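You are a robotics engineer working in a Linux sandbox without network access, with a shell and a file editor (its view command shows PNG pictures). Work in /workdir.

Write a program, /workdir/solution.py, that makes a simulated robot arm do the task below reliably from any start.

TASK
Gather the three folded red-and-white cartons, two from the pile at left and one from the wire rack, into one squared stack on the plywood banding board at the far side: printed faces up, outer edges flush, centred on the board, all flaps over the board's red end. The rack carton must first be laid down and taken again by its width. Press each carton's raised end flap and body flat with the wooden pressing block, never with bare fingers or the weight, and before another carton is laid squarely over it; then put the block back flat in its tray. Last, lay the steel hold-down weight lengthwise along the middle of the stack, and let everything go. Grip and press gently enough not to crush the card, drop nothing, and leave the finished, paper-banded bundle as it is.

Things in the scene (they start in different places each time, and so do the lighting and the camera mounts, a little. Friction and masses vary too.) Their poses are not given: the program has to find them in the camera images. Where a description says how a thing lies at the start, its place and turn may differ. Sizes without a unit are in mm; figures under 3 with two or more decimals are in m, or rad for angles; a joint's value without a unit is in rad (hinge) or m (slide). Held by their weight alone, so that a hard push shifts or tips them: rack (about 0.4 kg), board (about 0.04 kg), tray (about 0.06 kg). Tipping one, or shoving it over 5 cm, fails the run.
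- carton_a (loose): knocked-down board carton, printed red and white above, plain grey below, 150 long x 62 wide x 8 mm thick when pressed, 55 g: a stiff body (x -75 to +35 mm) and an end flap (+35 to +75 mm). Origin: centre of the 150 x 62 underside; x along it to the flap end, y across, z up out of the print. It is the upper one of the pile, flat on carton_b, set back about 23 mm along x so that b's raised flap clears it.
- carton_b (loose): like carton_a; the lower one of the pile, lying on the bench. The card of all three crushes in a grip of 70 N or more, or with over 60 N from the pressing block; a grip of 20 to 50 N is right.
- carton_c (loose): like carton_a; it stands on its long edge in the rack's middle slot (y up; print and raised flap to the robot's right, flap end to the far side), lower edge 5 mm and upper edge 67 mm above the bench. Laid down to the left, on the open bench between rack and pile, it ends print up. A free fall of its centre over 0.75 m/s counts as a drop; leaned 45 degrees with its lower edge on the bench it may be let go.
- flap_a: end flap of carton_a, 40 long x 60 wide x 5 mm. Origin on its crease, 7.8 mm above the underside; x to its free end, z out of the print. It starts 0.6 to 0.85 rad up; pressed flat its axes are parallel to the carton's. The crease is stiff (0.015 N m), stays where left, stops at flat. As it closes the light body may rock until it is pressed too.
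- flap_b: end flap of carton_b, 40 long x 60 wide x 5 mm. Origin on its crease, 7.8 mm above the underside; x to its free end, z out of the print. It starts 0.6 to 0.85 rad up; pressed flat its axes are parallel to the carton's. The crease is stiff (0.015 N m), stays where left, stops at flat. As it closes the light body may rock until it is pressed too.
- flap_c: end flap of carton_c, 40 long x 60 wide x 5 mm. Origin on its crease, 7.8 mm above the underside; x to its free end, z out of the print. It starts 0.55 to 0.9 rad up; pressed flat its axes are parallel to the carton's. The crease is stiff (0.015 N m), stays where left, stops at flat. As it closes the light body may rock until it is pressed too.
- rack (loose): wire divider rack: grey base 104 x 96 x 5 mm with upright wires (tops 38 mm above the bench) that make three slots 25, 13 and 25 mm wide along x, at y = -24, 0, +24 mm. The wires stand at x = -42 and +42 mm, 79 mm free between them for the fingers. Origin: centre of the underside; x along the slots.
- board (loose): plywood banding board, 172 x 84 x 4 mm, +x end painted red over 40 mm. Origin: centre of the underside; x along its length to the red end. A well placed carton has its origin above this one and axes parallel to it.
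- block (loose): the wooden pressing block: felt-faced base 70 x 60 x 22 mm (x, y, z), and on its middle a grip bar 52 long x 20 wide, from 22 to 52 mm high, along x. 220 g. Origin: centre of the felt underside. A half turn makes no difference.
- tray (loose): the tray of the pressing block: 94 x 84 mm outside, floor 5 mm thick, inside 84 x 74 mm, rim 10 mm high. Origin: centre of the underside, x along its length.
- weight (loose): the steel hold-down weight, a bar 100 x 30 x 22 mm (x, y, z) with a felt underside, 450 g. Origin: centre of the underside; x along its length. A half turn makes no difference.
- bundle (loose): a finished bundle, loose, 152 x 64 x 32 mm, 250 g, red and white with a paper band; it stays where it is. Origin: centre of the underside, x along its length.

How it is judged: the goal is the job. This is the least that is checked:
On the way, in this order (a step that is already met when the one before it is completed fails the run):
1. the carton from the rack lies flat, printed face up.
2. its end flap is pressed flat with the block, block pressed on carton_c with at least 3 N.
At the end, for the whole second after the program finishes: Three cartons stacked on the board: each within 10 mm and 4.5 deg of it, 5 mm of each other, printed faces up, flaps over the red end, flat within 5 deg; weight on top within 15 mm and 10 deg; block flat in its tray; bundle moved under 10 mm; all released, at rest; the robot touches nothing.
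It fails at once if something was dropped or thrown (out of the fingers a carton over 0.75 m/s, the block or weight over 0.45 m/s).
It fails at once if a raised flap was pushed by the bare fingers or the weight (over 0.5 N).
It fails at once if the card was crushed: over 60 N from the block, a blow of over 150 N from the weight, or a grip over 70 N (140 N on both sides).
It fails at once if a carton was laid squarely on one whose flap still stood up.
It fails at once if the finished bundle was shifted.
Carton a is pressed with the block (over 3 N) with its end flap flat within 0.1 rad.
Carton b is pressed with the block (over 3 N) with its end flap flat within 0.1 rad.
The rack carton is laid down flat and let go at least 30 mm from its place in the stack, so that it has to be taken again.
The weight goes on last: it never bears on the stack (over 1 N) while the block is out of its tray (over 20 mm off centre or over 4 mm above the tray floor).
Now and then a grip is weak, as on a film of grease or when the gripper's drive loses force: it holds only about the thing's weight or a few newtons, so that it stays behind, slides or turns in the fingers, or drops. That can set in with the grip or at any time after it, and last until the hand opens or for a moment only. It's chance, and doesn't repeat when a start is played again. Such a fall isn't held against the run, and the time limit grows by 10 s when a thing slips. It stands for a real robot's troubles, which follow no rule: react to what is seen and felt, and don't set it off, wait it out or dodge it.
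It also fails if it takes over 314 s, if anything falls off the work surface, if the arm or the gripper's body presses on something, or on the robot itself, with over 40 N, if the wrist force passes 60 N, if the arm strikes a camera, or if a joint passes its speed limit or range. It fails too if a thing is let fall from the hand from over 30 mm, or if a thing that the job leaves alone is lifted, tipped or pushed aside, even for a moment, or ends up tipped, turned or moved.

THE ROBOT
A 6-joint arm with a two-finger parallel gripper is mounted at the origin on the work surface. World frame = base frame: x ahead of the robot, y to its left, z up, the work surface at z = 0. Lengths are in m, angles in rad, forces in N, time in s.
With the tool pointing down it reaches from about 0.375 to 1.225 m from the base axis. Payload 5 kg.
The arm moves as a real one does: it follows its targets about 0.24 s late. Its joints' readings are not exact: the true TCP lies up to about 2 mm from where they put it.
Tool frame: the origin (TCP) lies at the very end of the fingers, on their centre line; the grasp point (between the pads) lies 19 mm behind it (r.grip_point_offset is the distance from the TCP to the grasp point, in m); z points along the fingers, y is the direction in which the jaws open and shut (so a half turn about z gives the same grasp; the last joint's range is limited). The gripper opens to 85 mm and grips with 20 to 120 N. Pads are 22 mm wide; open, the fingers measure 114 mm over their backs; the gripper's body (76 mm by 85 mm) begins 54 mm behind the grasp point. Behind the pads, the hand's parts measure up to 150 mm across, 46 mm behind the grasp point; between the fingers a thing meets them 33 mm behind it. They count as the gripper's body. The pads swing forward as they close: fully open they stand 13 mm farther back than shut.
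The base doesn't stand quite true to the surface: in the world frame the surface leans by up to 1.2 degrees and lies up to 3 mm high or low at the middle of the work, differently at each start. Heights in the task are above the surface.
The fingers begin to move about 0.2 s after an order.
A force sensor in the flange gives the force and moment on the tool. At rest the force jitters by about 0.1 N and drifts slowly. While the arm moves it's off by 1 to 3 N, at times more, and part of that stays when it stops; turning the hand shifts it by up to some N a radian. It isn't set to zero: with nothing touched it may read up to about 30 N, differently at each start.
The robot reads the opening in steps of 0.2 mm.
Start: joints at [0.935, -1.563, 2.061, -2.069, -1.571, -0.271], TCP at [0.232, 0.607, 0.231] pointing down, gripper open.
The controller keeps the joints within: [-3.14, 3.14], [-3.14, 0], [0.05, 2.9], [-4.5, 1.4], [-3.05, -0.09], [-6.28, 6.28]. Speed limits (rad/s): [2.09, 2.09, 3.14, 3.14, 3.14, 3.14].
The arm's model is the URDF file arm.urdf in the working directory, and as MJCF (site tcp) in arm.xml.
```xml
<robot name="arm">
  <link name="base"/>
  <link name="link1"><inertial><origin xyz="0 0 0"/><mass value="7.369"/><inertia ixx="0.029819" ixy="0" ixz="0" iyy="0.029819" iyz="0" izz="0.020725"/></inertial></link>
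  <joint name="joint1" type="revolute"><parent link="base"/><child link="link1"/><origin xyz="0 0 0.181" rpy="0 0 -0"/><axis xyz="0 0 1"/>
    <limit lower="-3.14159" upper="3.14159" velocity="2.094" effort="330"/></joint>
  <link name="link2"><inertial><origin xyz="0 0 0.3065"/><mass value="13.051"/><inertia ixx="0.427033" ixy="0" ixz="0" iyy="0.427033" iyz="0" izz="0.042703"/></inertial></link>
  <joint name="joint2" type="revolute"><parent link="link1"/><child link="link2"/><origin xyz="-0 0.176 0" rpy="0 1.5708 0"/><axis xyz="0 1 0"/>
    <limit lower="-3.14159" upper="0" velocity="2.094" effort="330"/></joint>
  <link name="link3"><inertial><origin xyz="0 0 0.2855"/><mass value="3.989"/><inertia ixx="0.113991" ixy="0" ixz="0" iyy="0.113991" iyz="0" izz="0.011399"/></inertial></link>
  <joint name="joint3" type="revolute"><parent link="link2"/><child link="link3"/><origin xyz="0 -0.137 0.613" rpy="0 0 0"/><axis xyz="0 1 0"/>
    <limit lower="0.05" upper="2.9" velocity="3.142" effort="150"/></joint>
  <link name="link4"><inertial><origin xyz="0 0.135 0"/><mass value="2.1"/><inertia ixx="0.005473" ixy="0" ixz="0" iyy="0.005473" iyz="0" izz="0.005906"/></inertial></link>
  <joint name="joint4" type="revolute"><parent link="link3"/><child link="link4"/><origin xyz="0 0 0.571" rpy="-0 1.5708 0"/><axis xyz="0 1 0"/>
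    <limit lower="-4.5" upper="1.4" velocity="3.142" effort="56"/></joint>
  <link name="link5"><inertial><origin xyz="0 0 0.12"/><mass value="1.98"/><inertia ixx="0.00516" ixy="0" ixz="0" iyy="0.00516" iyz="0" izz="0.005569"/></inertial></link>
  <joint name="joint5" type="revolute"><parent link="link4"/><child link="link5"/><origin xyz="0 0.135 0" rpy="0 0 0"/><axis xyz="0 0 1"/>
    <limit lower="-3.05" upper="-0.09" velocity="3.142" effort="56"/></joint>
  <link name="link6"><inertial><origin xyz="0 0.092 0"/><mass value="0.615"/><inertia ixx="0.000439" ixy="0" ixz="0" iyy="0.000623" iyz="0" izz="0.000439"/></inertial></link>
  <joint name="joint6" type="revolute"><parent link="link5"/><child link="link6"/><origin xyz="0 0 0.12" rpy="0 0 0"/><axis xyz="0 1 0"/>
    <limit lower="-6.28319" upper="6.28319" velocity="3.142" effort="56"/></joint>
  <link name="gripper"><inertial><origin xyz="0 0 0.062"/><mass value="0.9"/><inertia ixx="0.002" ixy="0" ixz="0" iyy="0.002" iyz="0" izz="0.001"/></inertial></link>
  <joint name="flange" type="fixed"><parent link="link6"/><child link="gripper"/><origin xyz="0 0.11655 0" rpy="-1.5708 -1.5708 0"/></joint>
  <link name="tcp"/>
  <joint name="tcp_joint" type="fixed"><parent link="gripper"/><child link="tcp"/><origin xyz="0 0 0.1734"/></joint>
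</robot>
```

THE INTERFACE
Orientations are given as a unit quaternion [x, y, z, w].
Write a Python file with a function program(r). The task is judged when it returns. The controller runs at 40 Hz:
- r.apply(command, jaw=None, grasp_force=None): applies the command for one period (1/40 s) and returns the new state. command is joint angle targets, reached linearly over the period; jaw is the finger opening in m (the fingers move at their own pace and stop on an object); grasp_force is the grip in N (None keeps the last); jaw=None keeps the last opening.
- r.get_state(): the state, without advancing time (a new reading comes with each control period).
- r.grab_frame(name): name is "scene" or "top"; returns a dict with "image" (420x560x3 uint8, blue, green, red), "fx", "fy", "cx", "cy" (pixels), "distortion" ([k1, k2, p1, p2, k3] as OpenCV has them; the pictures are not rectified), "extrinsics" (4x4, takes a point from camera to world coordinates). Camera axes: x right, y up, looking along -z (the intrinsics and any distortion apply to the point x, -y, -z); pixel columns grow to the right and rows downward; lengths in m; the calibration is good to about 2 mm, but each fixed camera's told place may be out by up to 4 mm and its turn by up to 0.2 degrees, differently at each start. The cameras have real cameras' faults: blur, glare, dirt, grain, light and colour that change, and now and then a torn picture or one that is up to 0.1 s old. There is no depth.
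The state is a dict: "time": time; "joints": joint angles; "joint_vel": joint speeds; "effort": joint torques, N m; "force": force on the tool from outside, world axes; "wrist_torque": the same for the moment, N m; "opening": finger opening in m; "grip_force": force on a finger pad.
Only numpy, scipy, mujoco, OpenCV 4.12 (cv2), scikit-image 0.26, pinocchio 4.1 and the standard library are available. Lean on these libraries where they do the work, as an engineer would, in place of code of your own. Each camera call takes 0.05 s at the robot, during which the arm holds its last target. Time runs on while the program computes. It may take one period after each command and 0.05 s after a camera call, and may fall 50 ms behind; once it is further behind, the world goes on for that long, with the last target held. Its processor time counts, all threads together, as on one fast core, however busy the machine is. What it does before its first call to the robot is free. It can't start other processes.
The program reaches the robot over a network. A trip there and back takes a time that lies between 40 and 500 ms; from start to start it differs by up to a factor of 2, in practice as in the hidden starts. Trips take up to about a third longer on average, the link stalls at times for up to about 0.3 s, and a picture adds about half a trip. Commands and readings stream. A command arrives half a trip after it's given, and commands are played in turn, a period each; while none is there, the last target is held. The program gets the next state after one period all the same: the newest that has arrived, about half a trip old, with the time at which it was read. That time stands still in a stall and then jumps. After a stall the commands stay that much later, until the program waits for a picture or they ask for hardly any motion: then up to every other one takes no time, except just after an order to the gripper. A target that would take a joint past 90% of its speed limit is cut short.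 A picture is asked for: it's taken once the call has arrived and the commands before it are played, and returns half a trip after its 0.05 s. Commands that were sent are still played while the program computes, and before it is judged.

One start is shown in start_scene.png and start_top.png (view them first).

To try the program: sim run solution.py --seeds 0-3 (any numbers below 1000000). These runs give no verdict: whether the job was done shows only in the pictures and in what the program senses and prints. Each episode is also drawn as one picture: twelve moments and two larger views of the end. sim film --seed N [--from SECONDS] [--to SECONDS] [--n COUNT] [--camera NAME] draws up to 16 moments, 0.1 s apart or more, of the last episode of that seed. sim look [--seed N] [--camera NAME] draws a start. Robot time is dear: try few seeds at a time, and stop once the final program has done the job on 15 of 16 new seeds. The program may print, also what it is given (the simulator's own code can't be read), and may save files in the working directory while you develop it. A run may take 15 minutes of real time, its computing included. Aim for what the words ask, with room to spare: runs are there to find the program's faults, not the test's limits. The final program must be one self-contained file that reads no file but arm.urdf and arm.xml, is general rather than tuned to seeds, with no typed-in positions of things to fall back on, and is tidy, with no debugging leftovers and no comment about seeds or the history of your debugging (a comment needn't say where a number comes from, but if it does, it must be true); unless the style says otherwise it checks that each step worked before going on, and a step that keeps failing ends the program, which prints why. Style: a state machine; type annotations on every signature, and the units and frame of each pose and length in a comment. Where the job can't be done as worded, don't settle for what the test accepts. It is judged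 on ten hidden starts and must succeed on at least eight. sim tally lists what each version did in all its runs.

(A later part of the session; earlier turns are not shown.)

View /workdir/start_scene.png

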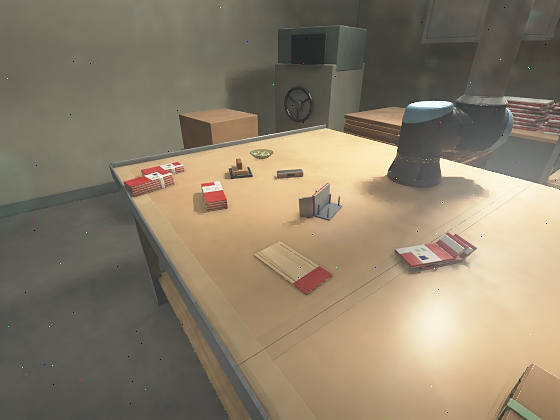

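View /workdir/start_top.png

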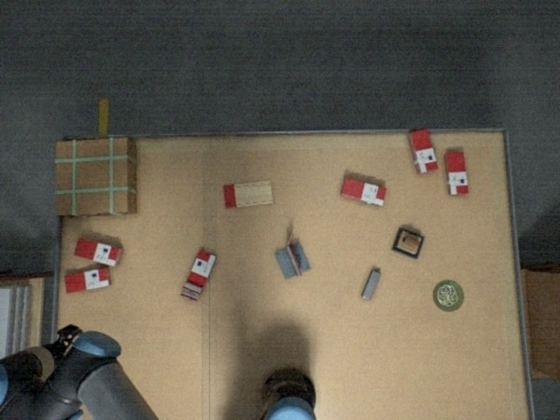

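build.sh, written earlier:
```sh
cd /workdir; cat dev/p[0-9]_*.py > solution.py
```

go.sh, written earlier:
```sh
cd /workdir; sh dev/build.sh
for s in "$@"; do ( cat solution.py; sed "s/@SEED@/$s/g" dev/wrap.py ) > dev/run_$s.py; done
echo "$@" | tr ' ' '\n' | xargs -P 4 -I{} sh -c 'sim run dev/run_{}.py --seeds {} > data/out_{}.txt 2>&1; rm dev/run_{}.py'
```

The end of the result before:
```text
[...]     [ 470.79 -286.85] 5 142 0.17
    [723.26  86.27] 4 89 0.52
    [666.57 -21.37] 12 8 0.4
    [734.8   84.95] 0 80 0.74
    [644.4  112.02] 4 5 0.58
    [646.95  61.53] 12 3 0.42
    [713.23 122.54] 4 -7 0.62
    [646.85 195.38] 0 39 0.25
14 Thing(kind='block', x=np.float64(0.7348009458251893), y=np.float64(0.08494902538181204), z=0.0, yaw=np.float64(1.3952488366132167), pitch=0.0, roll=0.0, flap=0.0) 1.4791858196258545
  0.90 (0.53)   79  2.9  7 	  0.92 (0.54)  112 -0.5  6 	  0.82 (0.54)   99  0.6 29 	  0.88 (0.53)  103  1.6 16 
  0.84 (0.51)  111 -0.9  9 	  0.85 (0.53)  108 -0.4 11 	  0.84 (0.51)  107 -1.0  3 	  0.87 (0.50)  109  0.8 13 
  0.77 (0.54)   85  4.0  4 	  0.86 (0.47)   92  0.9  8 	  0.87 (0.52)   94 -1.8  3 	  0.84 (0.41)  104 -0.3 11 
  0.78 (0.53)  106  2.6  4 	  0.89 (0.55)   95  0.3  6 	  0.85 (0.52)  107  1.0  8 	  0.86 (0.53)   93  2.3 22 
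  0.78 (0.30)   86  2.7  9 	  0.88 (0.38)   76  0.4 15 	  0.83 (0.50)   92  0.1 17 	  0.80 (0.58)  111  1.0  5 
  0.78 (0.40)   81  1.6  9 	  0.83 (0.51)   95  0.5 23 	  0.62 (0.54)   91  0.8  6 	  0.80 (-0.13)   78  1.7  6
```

```bash
cd /workdir; cat dev/go.sh dev/build.sh; cat dev/wrap.py; ls dev; cat dev/p0_head.py dev/p1_things.py
```

```bash
cd /workdir; cat dev/p2_vision.py dev/p3_calib.py
```

```bash
cd /workdir; cat dev/p4_arm.py
```

```bash
cd /workdir; head -c 29000 dev/p5_job.py
```

```bash
cd /workdir; tail -c +29001 dev/p5_job.py
```

```text
cd /workdir; sh dev/build.sh
for s in "$@"; do ( cat solution.py; sed "s/@SEED@/$s/g" dev/wrap.py ) > dev/run_$s.py; done
echo "$@" | tr ' ' '\n' | xargs -P 4 -I{} sh -c 'sim run dev/run_{}.py --seeds {} > data/out_{}.txt 2>&1; rm dev/run_{}.py'
cd /workdir; cat dev/p[0-9]_*.py > solution.py


# ---- development wrapper
import pickle as _pk, time as _tm, traceback as _tb
_program = program
_F = open('/workdir/data/log_@SEED@.txt', 'w'); _P = open('/workdir/data/pics_@SEED@.pkl', 'wb')
class _R:
    def __init__(s, r): s.r = r; s.grip_point_offset = r.grip_point_offset; s.t = 0; s.left = 0
    def get_state(s): return s.r.get_state()
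    def grab_frame(s, n): return s.r.grab_frame(n)
    def apply(s, q, jaw=None, f=None):
        J = _J[0] if _J else None
        if _INJ and J and J.hold and J.arm.gripped_width and s.left == 0 and eval(_INJ[0], dict(J=J, h=J.hold, k=J.hold.thing, p=J.arm.pose, np=np, d=np.linalg.norm(J.arm.pose[:2] - J.hold.pose[:2]), near=lambda t: np.linalg.norm(J.arm.pose[:2] - t.xy), S=_S[0])):
            print('%.1f INJECT' % s.t, _INJ.pop(0)); s.left = 12; s.w = J.arm.gripped_width + .002
        if s.left: s.left -= 1; jaw = s.w
        st = s.r.apply(q, jaw, f); s.t = st['time']
        a = _A[0]
        _F.write('%.3f %.5f %.5f %.5f %.3f %.3f %.5f %.2f %.2f %.2f %.5f %.5f %.2f %.3f %.3f %.3f\n' % (st['time'], *a.pose[:4], a.pose[5], a.calibration.to_bench(a.forward(st['joints'])[0])[2], *st['force'], jaw, st['opening'], st['grip_force'], *st['wrist_torque'])); _F.flush()
        return st
import os as _os
_INJ = [l.strip() for l in open('/workdir/dev/inj_@SEED@.txt') if l.strip()] if _os.path.exists('/workdir/dev/inj_@SEED@.txt') else []
_J = []; _S = ['']
_ji = Job.__init__
def _j(self, *a): _ji(self, *a); _J.append(self)
Job.__init__ = _j
_A = []; _RR = []
_init = Arm.__init__
def _i(self, *a): _init(self, *a); _A.append(self)
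Arm.__init__ = _i
def _fmt(x):
    if isinstance(x, Thing): return '%s(%.1f %.1f %.1f y%.1f p%.1f r%.1f f%.2f)' % (x.kind, x.x*1e3, x.y*1e3, x.z*1e3, *np.degrees([x.yaw, x.pitch, x.roll]), x.flap)
    if isinstance(x, np.ndarray): return np.array2string(x, precision=2, suppress_small=True, max_line_width=200)
    if isinstance(x, float): return '%.2f' % x
    return str(x)
def DBG(*a):
    if a[0] in State.__members__: _S[0] = a[0]
    if len(a) == 2 and isinstance(a[1], list) and isinstance(a[1][0], tuple): return
    if a[0] == 'pic': _pk.dump((_RR[0].t, a[1], [{**vars(v), 'image': v.image.astype(np.uint8)} for v in a[2]], [dict(vars(t)) for t in a[3]]), _P); _P.flush(); return
    print('%.1f' % _RR[0].t, *map(_fmt, a))
def program(r):
    _RR.append(_R(r))
    try: _program(_RR[0])
    except Exception: print(_tb.format_exc())
build.sh
cap.py
f2.py
faults.py
go.sh
grips.py
inj_10.txt
inj_11.txt
inj_12.txt
inj_13.txt
inj_14.txt
inj_9.txt
lg.py
mont.py
p0_head.py
p1_things.py
p2_vision.py
p3_calib.py
p4_arm.py
p5_job.py
pics.py
show.sh
t1.py
t2.py
t3.py
t4.py
t5.py
t6.py
touch.py
touch2.py
util.py
wrap.py
zoom.py
"""Gather three cartons into a pressed, squared stack on the banding board and weigh it down.

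Units are m, rad, N and s throughout; image positions are in pixels. Frames:
  world  the robot's base frame.
  bench  the world frame, tilted and raised so that z = 0 is the work surface as the fingers
         feel it. Every pose and length is in this frame unless its comment says otherwise.
  own    a thing's frame as the task describes it (origin at the centre of its underside).
"""
from __future__ import annotations

from collections import Counter, deque
from copy import copy
from dataclasses import dataclass, field, replace
from enum import Enum, auto
from functools import lru_cache
from typing import Any, Callable, Iterable, Sequence

import cv2
import mujoco
import numpy as np
from scipy import fft
from scipy.ndimage import gaussian_filter1d
from scipy.optimize import least_squares
from scipy.spatial.transform import Rotation
from skimage.graph import route_through_array

Array = np.ndarray
MM = 1e-3
cv2.setNumThreads(1)


class StepFailed(Exception):
    """A step did not have its effect; the state machine looks again and repeats it."""


class GiveUp(Exception):
    """The job cannot be finished."""


def wrap(angle: float, period: float = 2 * np.pi) -> float:
    """The equivalent angle nearest to zero."""
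    return (angle + period / 2) % period - period / 2


def turn(yaw: float) -> Array:
    """2 x 2 rotation about the vertical."""
    return np.array([[np.cos(yaw), -np.sin(yaw)], [np.sin(yaw), np.cos(yaw)]])

def DBG(*a): pass

# ------------------------------------------------------------------------------------ things

# Length, width and height (m, own frame) of the box that holds each kind of thing.
SIZE = {
    "carton": (0.150, 0.062, 0.008), "board": (0.172, 0.084, 0.004),
    "rack": (0.104, 0.096, 0.038), "tray": (0.094, 0.084, 0.010),
    "block": (0.070, 0.060, 0.052), "weight": (0.100, 0.030, 0.022),
    "bundle": (0.152, 0.064, 0.032),
}
HALF_TURN_ALIKE = ("block", "weight", "tray", "full tray", "red end", "grip bar")
CARTON_WIDTH, CARTON_THICK = SIZE["carton"][1:]
CREASE = np.array([0.035, 0.0, 0.0078])  # m, carton's own frame
FLAP_LENGTH = 0.040                      # m
FLAP_RAISED = 0.73                       # rad, the middle of the range a flap starts in
PILE_SETBACK = 0.023                     # m, of the upper carton along its own x
RACK_FLOOR = TRAY_FLOOR = 0.005          # m above the bench
BAR_WIDTH = 0.020                        # m, the block's grip bar

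# Rough colours (blue, green, red) under a light in which the bench looks like BENCH_COLOUR.
BENCH_COLOUR = np.array([112.0, 148.0, 178.0])
COLOURS = {
    "red": (54, 58, 155), "white": (182, 190, 195), "blue": (85, 48, 48), "edge": (75, 85, 120),
    "grey": (95, 105, 118), "ply": (122, 161, 184), "rack": (98, 99, 100), "black": (44, 48, 52),
    "wood": (88, 118, 146), "bar": (60, 87, 123), "steel": (104, 107, 110), "dull": (57, 68, 80),
}

Face = tuple[Array, str]  # corners (4 x 3, m, anticlockwise from outside) and colour name
Solid = list[Face]        # faces that do not hide one another
Span = tuple[float, float]


@dataclass(eq=False)
class Thing:
    """A thing and its pose: origin in m, yaw-pitch-roll in rad, both in the bench frame."""
    kind: str
    x: float
    y: float
    z: float = 0.0
    yaw: float = 0.0
    pitch: float = 0.0
    roll: float = 0.0
    flap: float = 0.0  # rad above flat

    @property
    def xy(self) -> Array:
        return np.array([self.x, self.y])

    def to_bench(self, points: Array) -> Array:
        """Points (... x 3, m) from the own frame to the bench frame."""
        axes = Rotation.from_euler("ZYX", [self.yaw, self.pitch, self.roll]).as_matrix()
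        return np.asarray(points) @ axes.T + [self.x, self.y, self.z]

    @property
    def top(self) -> float:
        """Height (m) of the highest point."""
        return self.z + SIZE["rack"][2] if self.kind == "rack" else float(self.corners()[:, 2].max())

    @property
    def tilt(self) -> float:
        return float(np.hypot(self.pitch, self.roll))

    @property
    def period(self) -> float:
        """The turn (rad) after which the thing lies as it did before."""
        return np.pi if self.kind in HALF_TURN_ALIKE else 2 * np.pi

    def corners(self) -> Array:
        """All corners (n x 3, m, bench frame)."""
        return self.to_bench(mesh(self.kind, self.flap)[0].reshape(-1, 3))

    def offset_from(self, other: Thing) -> Array:
        """This origin (x, y in m) along and across the other thing."""
        return (self.xy - other.xy) @ turn(other.yaw)

    def take_pose(self, other: Thing) -> None:
        vars(self).update(vars(other))


def patch(x: Span, y: Span, z: float, colour: str) -> Face:
    """An upward rectangle; lengths in mm, own frame."""
    return np.array([[x[0], y[0], z], [x[1], y[0], z], [x[1], y[1], z], [x[0], y[1], z]]) * MM, colour


def box(x: Span, y: Span, z: Span, side: str, top: str | Solid, under: str = "") -> Solid:
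    """A box whose top is one colour or a set of patches; lengths in mm, own frame."""
    low, high = patch(x, y, z[0], "")[0], patch(x, y, z[1], "")[0]
    walls = [(np.array([low[i - 1], low[i], high[i], high[i - 1]]), side) for i in range(4)]
    lid = [(high, top)] if isinstance(top, str) else top
    return walls + lid + [(low[::-1], under or side)]


def printed(start: float, end: float, half: float, z: float) -> Solid:
    """The red and white print that runs from x = start to end; lengths in mm, own frame."""
    return [patch((start, start + 29.7), (-half, 11.3), z, "red"),
            patch((start, start + 29.7), (11.3, half), z, "white"),
            patch((start + 29.7, start + 78.3), (-half, half), z, "white"),
            patch((start + 78.3, end), (-half, half), z, "red")]


def solids(kind: str, flap: float) -> list[Solid]:
    """What a thing looks like, from the bottom up; lengths in mm, own frame."""
    if kind == "carton":
        bands = [patch(x, (-30, 30), 0, colour)
                 for x, colour in (((0, 13), "red"), ((13, 31), "white"), ((31, 40), "red"))]
        hinge = Rotation.from_euler("y", -flap).as_matrix()
        return [box((-75, 35), (-31, 31), (0, 8), "edge", printed(-75, 35, 31, 8), "grey"),
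                [patch((-38.7, -23.3), (-19.7, -5.7), 8, "blue")],
                [(quad @ hinge.T + CREASE, colour)
                 for quad, colour in box((0, 40), (-30, 30), (-5, 0), "edge", bands, "grey")]]
    if kind == "bundle":
        return [box((-76, 76), (-32, 32), (0, 32), "edge", printed(-76, 76, 32, 32))]
    if kind == "board":
        paint = [patch((-86, 46), (-42, 42), 4, "ply"), patch((46, 86), (-42, 42), 4, "red")]
        lines = [patch((-80, 80), (y - 0.5, y + 0.5), 4, "bar") for y in (-33, 33)]
        return [box((-86, 86), (-42, 42), (0, 4), "wood", paint), lines]
    if kind == "red end":
        return [[patch((-20, 20), (-42, 42), 4, "red")]]
    if kind == "rack":
        halves = [patch((-52, 52), y, 5, "rack") for y in ((-48, 0), (0, 48))]  # one is often shaded
        return [box((-52, 52), (-48, 48), (0, 5), "dull", halves)]
    if kind == "tray":
        return [box((-47, 47), (-42, 42), (0, 10), "black", "black")]
    if kind == "block":
        halves = [patch((-35, 35), y, 22, "wood") for y in ((-30, 0), (0, 30))]
        return [box((-35, 35), (-30, 30), (0, 3), "black", []), box((-35, 35), (-30, 30), (3, 22), "wood", halves),
                box((-26, 26), (-10, 10), (22, 52), "bar", "bar")]
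    if kind == "grip bar":
        return [[patch((-26, 26), (-10, 10), 52, "bar")]]
    if kind == "weight":
        return [box((-50, 50), (-15, 15), (0, 22), "dull", "steel")]
    return [[(part.to_bench(quad), colour) for quad, colour in solid]
            for part in parts(Thing(kind, 0.0, 0.0, flap=flap)) for solid in solids(part.kind, part.flap)]


def parts(unit: Thing) -> list[Thing]:
    """The two things that start together as a pile, a full rack or a full tray, the lower first."""
    def part(kind: str, offset: Sequence[float], **pose: float) -> Thing:
        return Thing(kind, *unit.to_bench(offset), yaw=unit.yaw, **pose)

    if unit.kind == "pile":
        return [part("carton", (PILE_SETBACK, 0, 0), flap=FLAP_RAISED),
                part("carton", (0, 0, CARTON_THICK), flap=unit.flap)]
    if unit.kind == "full rack":
        slot = (FLAP_LENGTH / 2, CARTON_THICK / 2, RACK_FLOOR + CARTON_WIDTH / 2)
        return [part("rack", (0, 0, 0)), part("carton", slot, roll=np.pi / 2, flap=unit.flap)]
    return [part("tray", (0, 0, 0)), part("block", (0, 0, TRAY_FLOOR))]


@lru_cache(maxsize=64)
def mesh(kind: str, flap: float) -> tuple[Array, Array, Array]:
    """A thing's faces as arrays: corners (n x 4 x 3, m, own frame), solid numbers, colours."""
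    faces = [(quad, number, COLOURS[colour])
             for number, solid in enumerate(solids(kind, flap)) for quad, colour in solid]
    quads, numbers, colours = zip(*faces)
    return np.array(quads), np.array(numbers), np.array(colours, float)



def distance_to(thing: Thing, points: Array) -> Array:
    """Distance (m) of points (... x 2, m, bench frame) from the rectangle a thing covers."""
    outline = (thing.corners()[:, :2] - thing.xy) @ turn(thing.yaw)
    local = (points - thing.xy) @ turn(thing.yaw)
    outside = np.maximum(np.maximum(outline.min(0) - local, local - outline.max(0)), 0)
    return np.linalg.norm(outside, axis=-1)


def within_reach(points: Array, margin: float = 0.0) -> Array:
    """Which points (... x 2, m) the hand reaches from above with `margin` (m) to spare."""
    radius = np.linalg.norm(points, axis=-1)
    return (radius > 0.375 + margin) & (radius < 1.0 - margin)
```

```text

# ------------------------------------------------------------------------------------ vision

LENS_BLUR = {"top": 0.9, "scene": 0.5}  # pixels
# The change of each pose parameter (m or rad) over which slopes are taken.
NUDGE = {"x": 0.3 * MM, "y": 0.3 * MM, "z": 0.3 * MM,
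         "yaw": 0.006, "pitch": 0.006, "roll": 0.01, "flap": 0.02}
PLANAR = ("x", "y", "yaw")
Sighting = tuple[Thing, Thing]  # one thing as the top and as the scene camera sees it


@dataclass
class View:
    """A camera and its newest picture."""
    name: str
    image: Array       # blue, green, red, float
    focal: Array       # pixels
    centre: Array      # pixels
    distortion: Array
    axes: Array        # camera to bench frame
    place: Array       # m, bench frame

    def point_at(self, pixel: Array, near: Array) -> Array:
        """The point (m, bench frame) seen at a pixel, level with a point that is seen near it."""
        point = np.array(near, float)
        for _ in range(3):
            here, along_x, along_y = self.project(point + MM * np.eye(3, k=-1))
            point[:2] += MM * np.linalg.solve(np.array([along_x - here, along_y - here]).T, pixel - here)
        return point

    def project(self, points: Array) -> Array:
        """Pixels (... x 2) of points (... x 3, m, bench frame)."""
        local = (points - self.place) @ self.axes
        flat = local[..., :2] * [1, -1] / -local[..., 2:]
        r2 = (flat ** 2).sum(-1, keepdims=True)
        k1, k2, _, _, k3 = self.distortion
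        return flat * (1 + r2 * (k1 + r2 * (k2 + r2 * k3))) * self.focal + self.centre


def render(view: View, things: Sequence[Thing], pixels: Array, blur: float) -> tuple[Array, Array]:
    """The share each face has in each pixel (faces x pixels), and the faces' rough colours.

    The things come in drawing order, the hindmost first; blur is in pixels."""
    meshes = [mesh(thing.kind, thing.flap) for thing in things]
    quads = view.project(np.concatenate([t.to_bench(m[0]) for t, m in zip(things, meshes)]))
    layers = np.concatenate([m[1] + 10 * i for i, m in enumerate(meshes)])
    sides = np.roll(quads, -1, axis=1) - quads
    inward = np.stack([sides[..., 1], -sides[..., 0]], -1)
    facing = np.flatnonzero((inward * (quads.mean(1, keepdims=True) - quads)).sum((1, 2)) > 0)
    inward = inward[facing] / (np.linalg.norm(sides[facing], axis=-1, keepdims=True) * 1.2 * blur + 1e-9)
    lines = np.concatenate([inward, -(inward * quads[facing]).sum(-1, keepdims=True)], -1)
    inside = np.tanh(lines.reshape(-1, 3).astype(np.float32) @ pixels).reshape(len(facing), 4, -1)
    cover = np.maximum(inside[:, 0] + inside[:, 2], 0) * np.maximum(inside[:, 1] + inside[:, 3], 0) / 4
    shares = np.zeros((len(quads), pixels.shape[1]), np.float32)
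    clear = np.ones(pixels.shape[1], np.float32)
    for layer in np.unique(layers[facing])[::-1]:
        own = layers[facing] == layer
        shares[facing[own]] = cover[own] * clear
        clear *= np.maximum(1 - cover[own].sum(0), 0)
    return shares, np.concatenate([m[2] for m in meshes])


def drawing_order(view: View, things: Iterable[Thing]) -> list[Thing]:
    """Lower things before higher ones, and at one height farther things before nearer ones."""
    return sorted(things, key=lambda t: t.z - 0.01 * np.linalg.norm(t.xy - view.place[:2]))


def pixel_list(mask: Array, most: int) -> Array:
    """Column, row and 1 (3 x n) of up to `most` evenly spread pixels of a mask."""
    rows, columns = np.nonzero(mask)
    keep = np.linspace(0, len(rows) - 1, min(most, len(rows))).astype(int)
    return np.array([columns[keep], rows[keep], np.ones(len(keep))], np.float32)


class Window:
    """The pixels around some things in one view, compared with a drawing of the scene."""

    def __init__(self, view: View, subjects: Sequence[Thing], others: Iterable[Thing], smooth: float) -> None:
        """`smooth` (pixels) blurs the picture, so that a fit finds its way from farther off."""
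        self.view, self.subjects = view, subjects
        self.blur = float(np.hypot(LENS_BLUR[view.name], smooth))
        mask = np.zeros(view.image.shape[:2], np.uint8)
        for thing in subjects:
            hull = cv2.convexHull(view.project(thing.corners()).round().astype(np.int32))
            cv2.fillConvexPoly(mask, hull, 1)
            cv2.polylines(mask, [hull], True, 1, int(5 + 3 * smooth))
        self.pixels = pixel_list(mask, 900 if smooth > 1 else 2500)
        self.usable = self.pixels.shape[1] > 50
        if not self.usable:
            return
        columns, rows = self.pixels[:2].astype(int)
        low = np.maximum([columns.min() - 12, rows.min() - 12], 0)
        high = np.array([columns.max() + 12, rows.max() + 12])
        around = cv2.GaussianBlur(view.image[low[1]:high[1], low[0]:high[0]], (0, 0), smooth)
        self.seen = around[rows - low[1], columns - low[0]]
        self.bench = np.median(around[::2, ::2][mask[low[1]:high[1], low[0]:high[0]][::2, ::2] == 0], axis=0)
        self.level = float(self.bench.mean())
        near = [t for t in others if t not in subjects and self.overlaps(t)]
        self.things = drawing_order(view, [*subjects, *near])
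        self.ramp = np.vstack([self.pixels[2], (columns - columns.mean()) / 40, (rows - rows.mean()) / 40])
        self.weights = np.ones(len(rows))
        self.shadow = np.zeros_like(self.seen)

    def overlaps(self, thing: Thing) -> bool:
        corners = self.view.project(thing.corners())
        return bool(np.all(corners.max(0) > self.pixels[:2].min(1)) and np.all(corners.min(0) < self.pixels[:2].max(1)))

    def basis(self) -> tuple[Array, Array]:
        """Shares of the faces and of an unevenly lit bench in the pixels, and expected colours."""
        shares, colours = render(self.view, self.things, self.pixels, self.blur)
        return (np.vstack([shares, self.ramp * (1 - shares.sum(0))]),
                np.vstack([colours * self.bench / BENCH_COLOUR, self.bench, np.zeros((2, 3))]))

    def compare(self) -> None:
        """Solve for the faces' colours, discounting shadows on the bench and stray pixels."""
        self.shares, self.expected = self.basis()
        lit = self.shares[-3, :, None] * self.bench
        for _ in range(2):
            self.weighted = self.shares * self.weights
            self.gram = self.weighted @ self.shares.T + 1.5 * np.eye(len(self.expected))
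            self.colours = np.linalg.solve(self.gram, self.weighted @ (self.seen + self.shadow) + 1.5 * self.expected)
            error = self.seen - self.shares.T @ self.colours
            depth = -(error * lit).sum(1) / ((lit ** 2).sum(1) + 0.15 * self.bench @ self.bench)
            self.shadow = np.clip(depth - 0.03, 0, 0.45)[:, None] * lit
            self.error = error + self.shadow
            size = np.linalg.norm(self.error, axis=1)
            self.noise = max(float(np.median(size)), 0.04 * self.level)
            self.weights = 1 / (1 + (size / (3 * self.noise)) ** 2)

    def normal_equations(self, free: Sequence[tuple[Thing, str]]) -> tuple[Array, Array]:
        """Gauss-Newton terms for the free pose parameters, in units of their NUDGE."""
        self.compare()
        slopes = []
        for thing, name in free:
            value = getattr(thing, name)
            setattr(thing, name, value + NUDGE[name])
            slopes.append((self.basis()[0] - self.shares).T @ self.colours)
            setattr(thing, name, value)
        slopes = np.array(slopes)
        rest = slopes - self.shares.T @ np.linalg.solve(self.gram, self.weighted @ slopes)
        weighted = (slopes * self.weights[:, None]).reshape(len(free), -1) / self.noise ** 2
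        return weighted @ rest.reshape(len(free), -1).T, weighted @ self.error.ravel()

    def likeness(self) -> float:
        """Correlation (-1 to 1) of the picture with the drawing: expected hues, seen brightness."""
        self.compare()
        brightness = np.clip(self.colours[:-3].sum(1) / self.expected[:-3].sum(1), 0.6, 2.0)
        drawing = self.shares[:-3].T @ (self.expected[:-3] * brightness[:, None]) + self.shares[-3:].T @ self.colours[-3:]
        faces = np.concatenate([np.full(len(mesh(t.kind, t.flap)[0]), t in self.subjects) for t in self.things])
        own = self.shares[:-3][faces].sum(0)
        beside = np.maximum(self.shares[:-3][~faces].sum(0), 0)
        if own.sum() < 10:
            return 0.0
        seen, drawn = ((f - np.average(f, 0, np.maximum(1 - beside, 0.01))) * np.sqrt(np.maximum(1 - beside, 0.01))[:, None]
                       for f in (features(self.seen + self.shadow), features(drawing)))
        return float((seen * drawn).sum() / (np.linalg.norm(seen) * np.linalg.norm(drawn) + 1e-9))

    def misfit(self) -> float:
        """How badly the drawing, in whatever colours suit it, explains the pixels."""
        self.compare()
        return float(np.log1p((self.error ** 2).sum(1) / (0.06 * self.level) ** 2).mean())

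    def only(self, chosen: Thing) -> Window:
        """The same pixels, with just one of the subjects in the drawing."""
        window = copy(self)
        window.things = [thing for thing in self.things if thing is chosen or thing not in self.subjects]
        return window


def features(colours: Array) -> Array:
    """Two hues and a muted brightness, so that shadows and gloss count for little."""
    blue, green, red = np.moveaxis(np.log(np.maximum(colours, 0) + 12), -1, 0)
    return np.stack([red - blue, red - green, 0.5 * green], -1).astype(np.float32)


def fit(views: Sequence[View], free: dict[Thing, Sequence[str]], others: Iterable[Thing],
        smoothing: Sequence[float] = (2.0, 0.6)) -> float:
    """Adjust the named pose parameters until drawing and pictures agree; returns the likeness."""
    params = [(thing, name) for thing, names in free.items() for name in names]
    windows: list[Window] = []
    for smooth in smoothing:
        windows = [w for w in (Window(view, list(free), others, smooth) for view in views) if w.usable]
        for _ in range(7 if windows and params else 0):
            matrix, vector = (sum(terms) for terms in zip(*(w.normal_equations(params) for w in windows)))
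            step = np.linalg.solve(matrix + 0.02 * np.eye(len(params)), vector)
            step *= min(1.3, 15 / (np.abs(step).max() + 1e-9))
            for (thing, name), change in zip(params, step):
                setattr(thing, name, getattr(thing, name) + change * NUDGE[name])
            if np.abs(step).max() < 0.5 * smooth:
                break
    return float(np.mean([w.likeness() for w in windows])) if windows else -1.0


def slide(view: View, thing: Thing, reach: int) -> None:
    """Move a thing to where, within `reach` pixels, the picture looks most like its drawing."""
    corners = view.project(thing.corners())
    low = np.maximum(corners.min(0).astype(int) - 3, reach)
    high = np.minimum(corners.max(0).astype(int) + 5, np.array(view.image.shape[1::-1]) - reach)
    width, height = high - low
    if min(width, height) < 8:
        return
    pixels = pixel_list(np.ones((height, width)), width * height) + np.float32([*low, 0])[:, None]
    shares, colours = render(view, [thing], pixels, 1.0)
    drawn = (shares.T @ colours + np.outer(1 - shares.sum(0), BENCH_COLOUR)).reshape(height, width, 3)
    outline = cv2.dilate((shares.sum(0) > 0.5).reshape(height, width).astype(np.uint8), np.ones((7, 7)))
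    around = view.image[low[1] - reach:high[1] + reach, low[0] - reach:high[0] + reach]
    score = cv2.matchTemplate(features(cv2.GaussianBlur(around, (0, 0), 0.8)), features(drawn),
                              cv2.TM_CCOEFF_NORMED, mask=outline)
    shift = np.array(cv2.minMaxLoc(np.nan_to_num(score, posinf=0.0))[3]) - reach
    middle = thing.corners().mean(0)
    thing.x, thing.y = thing.xy + (view.point_at(view.project(middle) + shift, middle) - middle)[:2]


def best_of(views: Sequence[View], rivals: Sequence[Thing], others: Iterable[Thing]) -> Thing:
    """Which of several rival poses of one thing explains the pictures best."""
    windows = [w for w in (Window(view, rivals, others, 0.6) for view in views) if w.usable]
    return min(rivals, key=lambda rival: sum(window.only(rival).misfit() for window in windows))


def flap_angle(views: Sequence[View], carton: Thing, others: Iterable[Thing]) -> float:
    """The angle (rad) of a lying carton's flap, in coarse steps; zero unless it is clearly raised."""
    rivals = [replace(carton, flap=flap) for flap in (0.0, 0.2, 0.35, 0.5, 0.6, 0.7, 0.8, 0.9)]
    windows = [w for w in (Window(view, rivals, others, 0.6) for view in views) if w.usable]
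    return max(rivals, key=lambda rival: sum(window.only(rival).likeness() for window in windows)
               + 0.04 * (rival.flap == 0)).flap


CELL = 0.005                              # m, of the bench map
MAP_LOW = np.array([0.15, -0.80])         # m, the map's corner; it covers the arm's work space
MAP_SHAPE = (180, 320)                    # cells along x and y
MAP_XY = MAP_LOW + CELL * np.moveaxis(np.indices(MAP_SHAPE), 0, -1)  # m, centre of each cell


def search(view: View, model: Thing, allowed: Array, count: int) -> list[Thing]:
    """The poses at which a model looks most like the picture, among the allowed map cells."""
    corners = replace(model, x=0.0, y=0.0, yaw=0.0).corners()
    span = int(np.linalg.norm(corners[:, :2], axis=1).max() / CELL) + 4
    side = 2 * span + 1
    cells = np.argwhere(allowed)
    if not len(cells):
        return []
    low, high = cells.min(0), cells.max(0) + 1
    shape = [fft.next_fast_len(int(n), True) for n in high - low + 2 * span]
    grid = MAP_LOW + CELL * (low - span + np.moveaxis(np.indices(shape), 0, -1))
    pixels = view.project(np.dstack([grid, np.full(shape, np.median(corners[:, 2]))])).astype(np.float32)
    picture = features(cv2.remap(view.image, pixels, None, cv2.INTER_LINEAR, borderMode=cv2.BORDER_REPLICATE))
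    picture = np.moveaxis(picture - picture.mean((0, 1)), -1, 0)
    spectra = fft.rfft2(np.concatenate([picture, (picture ** 2).sum(0, keepdims=True)]))

    # The template is drawn by a distant camera that looks straight down, one pixel to a cell.
    above = View("top", view.image, np.full(2, 50 / CELL), np.full(2, span), np.zeros(5),
                 np.array([[0.0, -1, 0], [1, 0, 0], [0, 0, 1]]), np.array([0, 0, 50.0]))
    shares, colours = render(above, [replace(model, x=0.0, y=0.0, yaw=0.0)],
                             pixel_list(np.ones((side, side)), side * side), 0.9)
    drawn = features((shares.T @ colours + np.outer(1 - shares.sum(0), BENCH_COLOUR)).reshape(side, side, 3))
    outline = cv2.dilate((shares.sum(0) > 0.5).reshape(side, side).astype(np.float32), np.ones((7, 7)))
    best = np.full(high - low, -1.0, np.float32)
    best_yaw = np.zeros(best.shape)
    for degrees in range(0, round(np.degrees(model.period)), 15):
        spin = cv2.getRotationMatrix2D((span, span), degrees, 1.0)
        mask = cv2.warpAffine(outline, spin, (side, side))
        template = cv2.warpAffine(drawn, spin, (side, side), borderMode=cv2.BORDER_REPLICATE)
        template = np.moveaxis(template - np.average(template.reshape(-1, 3), 0, mask.ravel()), -1, 0)
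        kernels = fft.rfft2(np.concatenate([template * mask, mask[None]]), shape).conj()
        products = np.concatenate([spectra * kernels[3], spectra[:3] * kernels[:3]])
        sums = fft.irfft2(products, shape)[:, :best.shape[0], :best.shape[1]]
        spread = np.maximum(sums[3] - (sums[:3] ** 2).sum(0) / mask.sum(), 0) + 0.001 * mask.sum()
        brightness = np.abs(sums[6]) if model.kind == "weight" else sums[6]  # steel may glint
        score = (sums[4] + sums[5] + brightness) / np.sqrt(spread * (template ** 2 * mask).sum())
        best_yaw[score > best] = np.radians(degrees)
        best = np.maximum(best, score)
    best[~allowed[low[0]:high[0], low[1]:high[1]]] = -1
    matches = []
    while len(matches) < count and best.max() > 0:
        row, column = np.unravel_index(best.argmax(), best.shape)
        x, y = MAP_XY[low[0] + row, low[1] + column]
        matches.append(replace(model, x=x, y=y, yaw=wrap(best_yaw[row, column])))
        cv2.circle(best, (int(column), int(row)), int(0.05 / CELL), -1.0, -1)
    return matches


def board_from(red_end: Thing, half_turns: int) -> Thing:
    """One of the two boards that a patch of red paint can belong to."""
    yaw = wrap(red_end.yaw + half_turns * np.pi)
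    return Thing("board", *(red_end.xy - turn(yaw) @ [0.066, 0]), yaw=yaw)


def grain(view: View, board: Thing) -> float:
    """How strongly lines and edges run along the unpainted part of a supposed board."""
    along, across = np.meshgrid(np.arange(-60, 36, 2) * MM, np.arange(-54, 55, 1) * MM)
    pixels = view.project(board.to_bench(np.dstack([along, across, np.full(along.shape, 0.004)])))
    strip = np.log(cv2.remap(view.image, pixels.astype(np.float32), None, cv2.INTER_LINEAR) + 12)
    profile = np.median(strip[:-10] - 2 * strip[5:-5] + strip[10:], axis=1)
    return float(np.log(np.abs(profile).mean() + 1e-3))


def sight(views: Sequence[View], guess: Thing, known: Sequence[Sighting]) -> tuple[float, Sighting]:
    """Fit a guess in each view by itself; returns the mean likeness and the two poses."""
    if guess.kind == "full rack":
        guess.yaw = wrap(guess.yaw, np.pi)  # its flap end is to the far side
    poses, scores = [], []
    for i, (view, reach) in enumerate(zip(views, (4, 12))):
        guess = replace(guess)
        if i or guess.kind == "board":
            slide(view, guess, reach)
        scores.append(fit([view], {guess: PLANAR}, [pair[i] for pair in known], (1.5, 0.6)))
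        poses.append(guess)
    agree = np.linalg.norm(poses[0].xy - poses[1].xy) < 0.05
    return float(np.mean(scores)) if agree else -1.0, (poses[0], poses[1])


def sight_board(views: Sequence[View], red_end: Thing, known: Sequence[Sighting]) -> tuple[float, Sighting]:
    """Like `sight`, for a board of which only the red end is known."""
    both_ways = [sight(views, board_from(red_end, half_turns), known) for half_turns in (0, 1)]
    return max(both_ways, key=lambda way: 3 * way[0] + sum(map(grain, views, way[1])))


def survey(views: Sequence[View]) -> list[Sighting]:
    """Find the things on the untouched bench, and the bundles that lie about on it.

    The cameras are not yet matched to each other, so they are fitted one at a time."""
    allowed = MAP_XY[..., 0] > 0.28
    found: list[Sighting] = []
    for kind in ("pile", "full rack", "full tray", "bundle", "red end", "weight"):
        model = Thing(kind, 0.0, 0.0, flap=FLAP_RAISED if kind in ("pile", "full rack") else 0.0)
        near = allowed & within_reach(MAP_XY, -0.03)
        if kind == "bundle":
            guesses = search(views[0], model, allowed, 6)
            best = [(thing, thing) for thing in guesses if fit(views[:1], {thing: PLANAR}, []) > 0.8]
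        else:
            if kind == "red end":
                rivals = [sight_board(views, guess, found) for view in views for guess in search(view, model, near, 1)]
            else:
                rivals = [sight(views, guess, found) for guess in search(views[0], model, near, 4)]
            DBG(kind, rivals)
            score, *best = max(rivals, key=lambda rival: rival[0], default=(0.0,))
            if score < 0.45:
                raise StepFailed(f"the {kind} was not found")
        found += best
        for thing, _ in best:
            allowed &= distance_to(thing, MAP_XY) > 0.015
    return found


# ------------------------------------------------------------------------------- calibration

WORK_MIDDLE = np.array([0.6, 0.0, 0.0])  # m, world frame: the point the bench frame tilts about


class Calibration:
    """The bench plane and the two cameras' mounting errors, from sightings and touches."""

    # Spreads of the bench's height (m) and two tilts (rad), then each camera's place and turn.
    SPREAD = np.array([2.5 * MM, 0.010, 0.010] + 2 * ([2.5 * MM] * 3 + [0.002] * 3))

    def __init__(self) -> None:
        self.values = np.zeros(15)
        self.covariance = np.diag(self.SPREAD ** 2)
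        self.told: dict[str, View] = {}                    # the cameras as told, world frame
        self.marks: list[tuple[Array, Array, float]] = []  # point (m), its pixel in each view, spread
        self.touches: list[Array] = []                     # points of the bench (m, world)
        self.hand_shift = np.zeros(3)                      # m, where the arm finds what is seen at 0
        self.shift_covariance = (2.5 * MM) ** 2 * np.eye(2)

    @property
    def axes(self) -> Array:
        """Rotation from the bench frame to the world frame."""
        return Rotation.from_rotvec([self.values[1], self.values[2], 0]).as_matrix()

    def to_world(self, point: Array) -> Array:
        return (point - WORK_MIDDLE) @ self.axes.T + WORK_MIDDLE + [0, 0, self.values[0]]

    def to_bench(self, point: Array) -> Array:
        return (point - WORK_MIDDLE - [0, 0, self.values[0]]) @ self.axes + WORK_MIDDLE

    def view(self, name: str) -> View:
        """A camera's newest picture, with its corrected pose in the bench frame."""
        told = self.told[name]
        error = self.values[3:9] if name == "top" else self.values[9:]
        return replace(told, place=self.to_bench(told.place + error[:3]),
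                       axes=self.axes.T @ Rotation.from_rotvec(error[3:]).as_matrix() @ told.axes)

    def views(self) -> list[View]:
        return [self.view("top"), self.view("scene")]

    def set_marks(self, sightings: Sequence[Sighting]) -> None:
        """Take the things that both cameras saw as landmarks."""
        self.marks = []
        for pair in sightings:
            if pair[0].kind in LANDMARKS:
                point, spread = LANDMARKS[pair[0].kind]
                pixels = [view.project(thing.to_bench(point)) for view, thing in zip(self.views(), pair)]
                self.marks.append((pair[0].to_bench(point), np.array(pixels), spread))

    def solve(self) -> None:
        points, pixels, spreads = (np.array(column) for column in zip(*self.marks))

        def residuals(unknowns: Array) -> Array:
            self.values = unknowns[:15] * self.SPREAD
            moved = points + np.pad(unknowns[15:].reshape(-1, 2) * MM, ((0, 0), (0, 1)))
            drawn = np.stack([view.project(moved) for view in self.views()], axis=1)
            optical = ((drawn - pixels) / spreads[:, None, None]).ravel()
            felt = [self.to_bench(touch)[2] / (0.1 * MM) for touch in self.touches]
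            return np.concatenate([unknowns[:15], optical / (1 + (optical / 2) ** 2) ** 0.25, felt])

        result = least_squares(residuals, np.r_[self.values / self.SPREAD, np.zeros(2 * len(points))],
                               method="lm", max_nfev=600, xtol=1e-4)
        self.values = result.x[:15] * self.SPREAD
        self.covariance = np.linalg.inv(result.jac.T @ result.jac)[:15, :15] * np.outer(self.SPREAD, self.SPREAD)

    def learn_shift(self, picked_yaw: float, target: Thing, landed: Thing) -> None:
        """Kalman update of the hand's shift from where a carton was seen to land.

        The fingers centre a carton across its width, so a shift shows across the target directly,
        and along it only as far as the carton was turned on the way."""
        along, across = turn(target.yaw).T
        slopes = np.array([turn(picked_yaw)[:, 0] - along, -across])
        miss = landed.offset_from(target)
        spread = slopes @ self.shift_covariance @ slopes.T + (0.7 * MM) ** 2 * np.eye(2)
        if miss @ np.linalg.solve(spread, miss) < 12:  # more than that is a slip, not a shift
            gain = self.shift_covariance @ slopes.T @ np.linalg.inv(spread)
            self.hand_shift[:2] += gain @ miss
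            self.shift_covariance += (0.4 * MM) ** 2 * np.eye(2) - gain @ slopes @ self.shift_covariance

    def height_doubt(self, xy: Array) -> float:
        """One standard deviation (m) of the bench's height at a place (m, bench frame)."""
        slope = np.array([1.0, xy[1] - WORK_MIDDLE[1], WORK_MIDDLE[0] - xy[0]])
        return float(np.sqrt(slope @ self.covariance[:3, :3] @ slope))


# For each kind, its best-seen point (m, own frame) and how well it is seen (pixels).
LANDMARKS = {"pile": ((-0.025, 0, 0.016), 0.3), "board": ((0.05, 0, 0.004), 0.3),
             "full rack": ((0, 0, 0.01), 1.0), "full tray": ((0, 0, 0.015), 0.6),
             "weight": ((0, 0, 0.018), 0.6)}


def torn(first: Array, second: Array) -> bool:
    """Whether two pictures of a still scene differ by a band of shifted rows."""
    def detail(image: Array) -> Array:
        grey = cv2.GaussianBlur(np.log(image.mean(-1) + 20), (0, 0), 1.0)
        return cv2.Sobel(grey, -1, 1, 0)

    one, two = detail(first), detail(second)
    change, amount = (np.convolve(rows.sum(1), np.ones(8), "valid") for rows in ((one - two) ** 2, one ** 2 + two ** 2))
    return bool(np.any(change / amount > 0.25 + 1.5 * np.median(change / amount)))


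def photograph(r: Any, name: str) -> View:
    """A camera's view of the still scene, with its pose as told, in the world frame."""
    frames = [r.grab_frame(name) for _ in range(2)]
    images = [frame["image"].astype(np.float32) for frame in frames]
    if torn(*images):
        images.append(r.grab_frame(name)["image"].astype(np.float32))
        images = [np.sum(images, 0) - np.max(images, 0) - np.min(images, 0)]
    frame = frames[0]
    pose = np.asarray(frame["extrinsics"])
    return View(name, np.mean(images, 0), np.array([frame["fx"], frame["fy"]]),
                np.array([frame["cx"], frame["cy"]]), np.asarray(frame["distortion"]), pose[:3, :3], pose[:3, 3])
```

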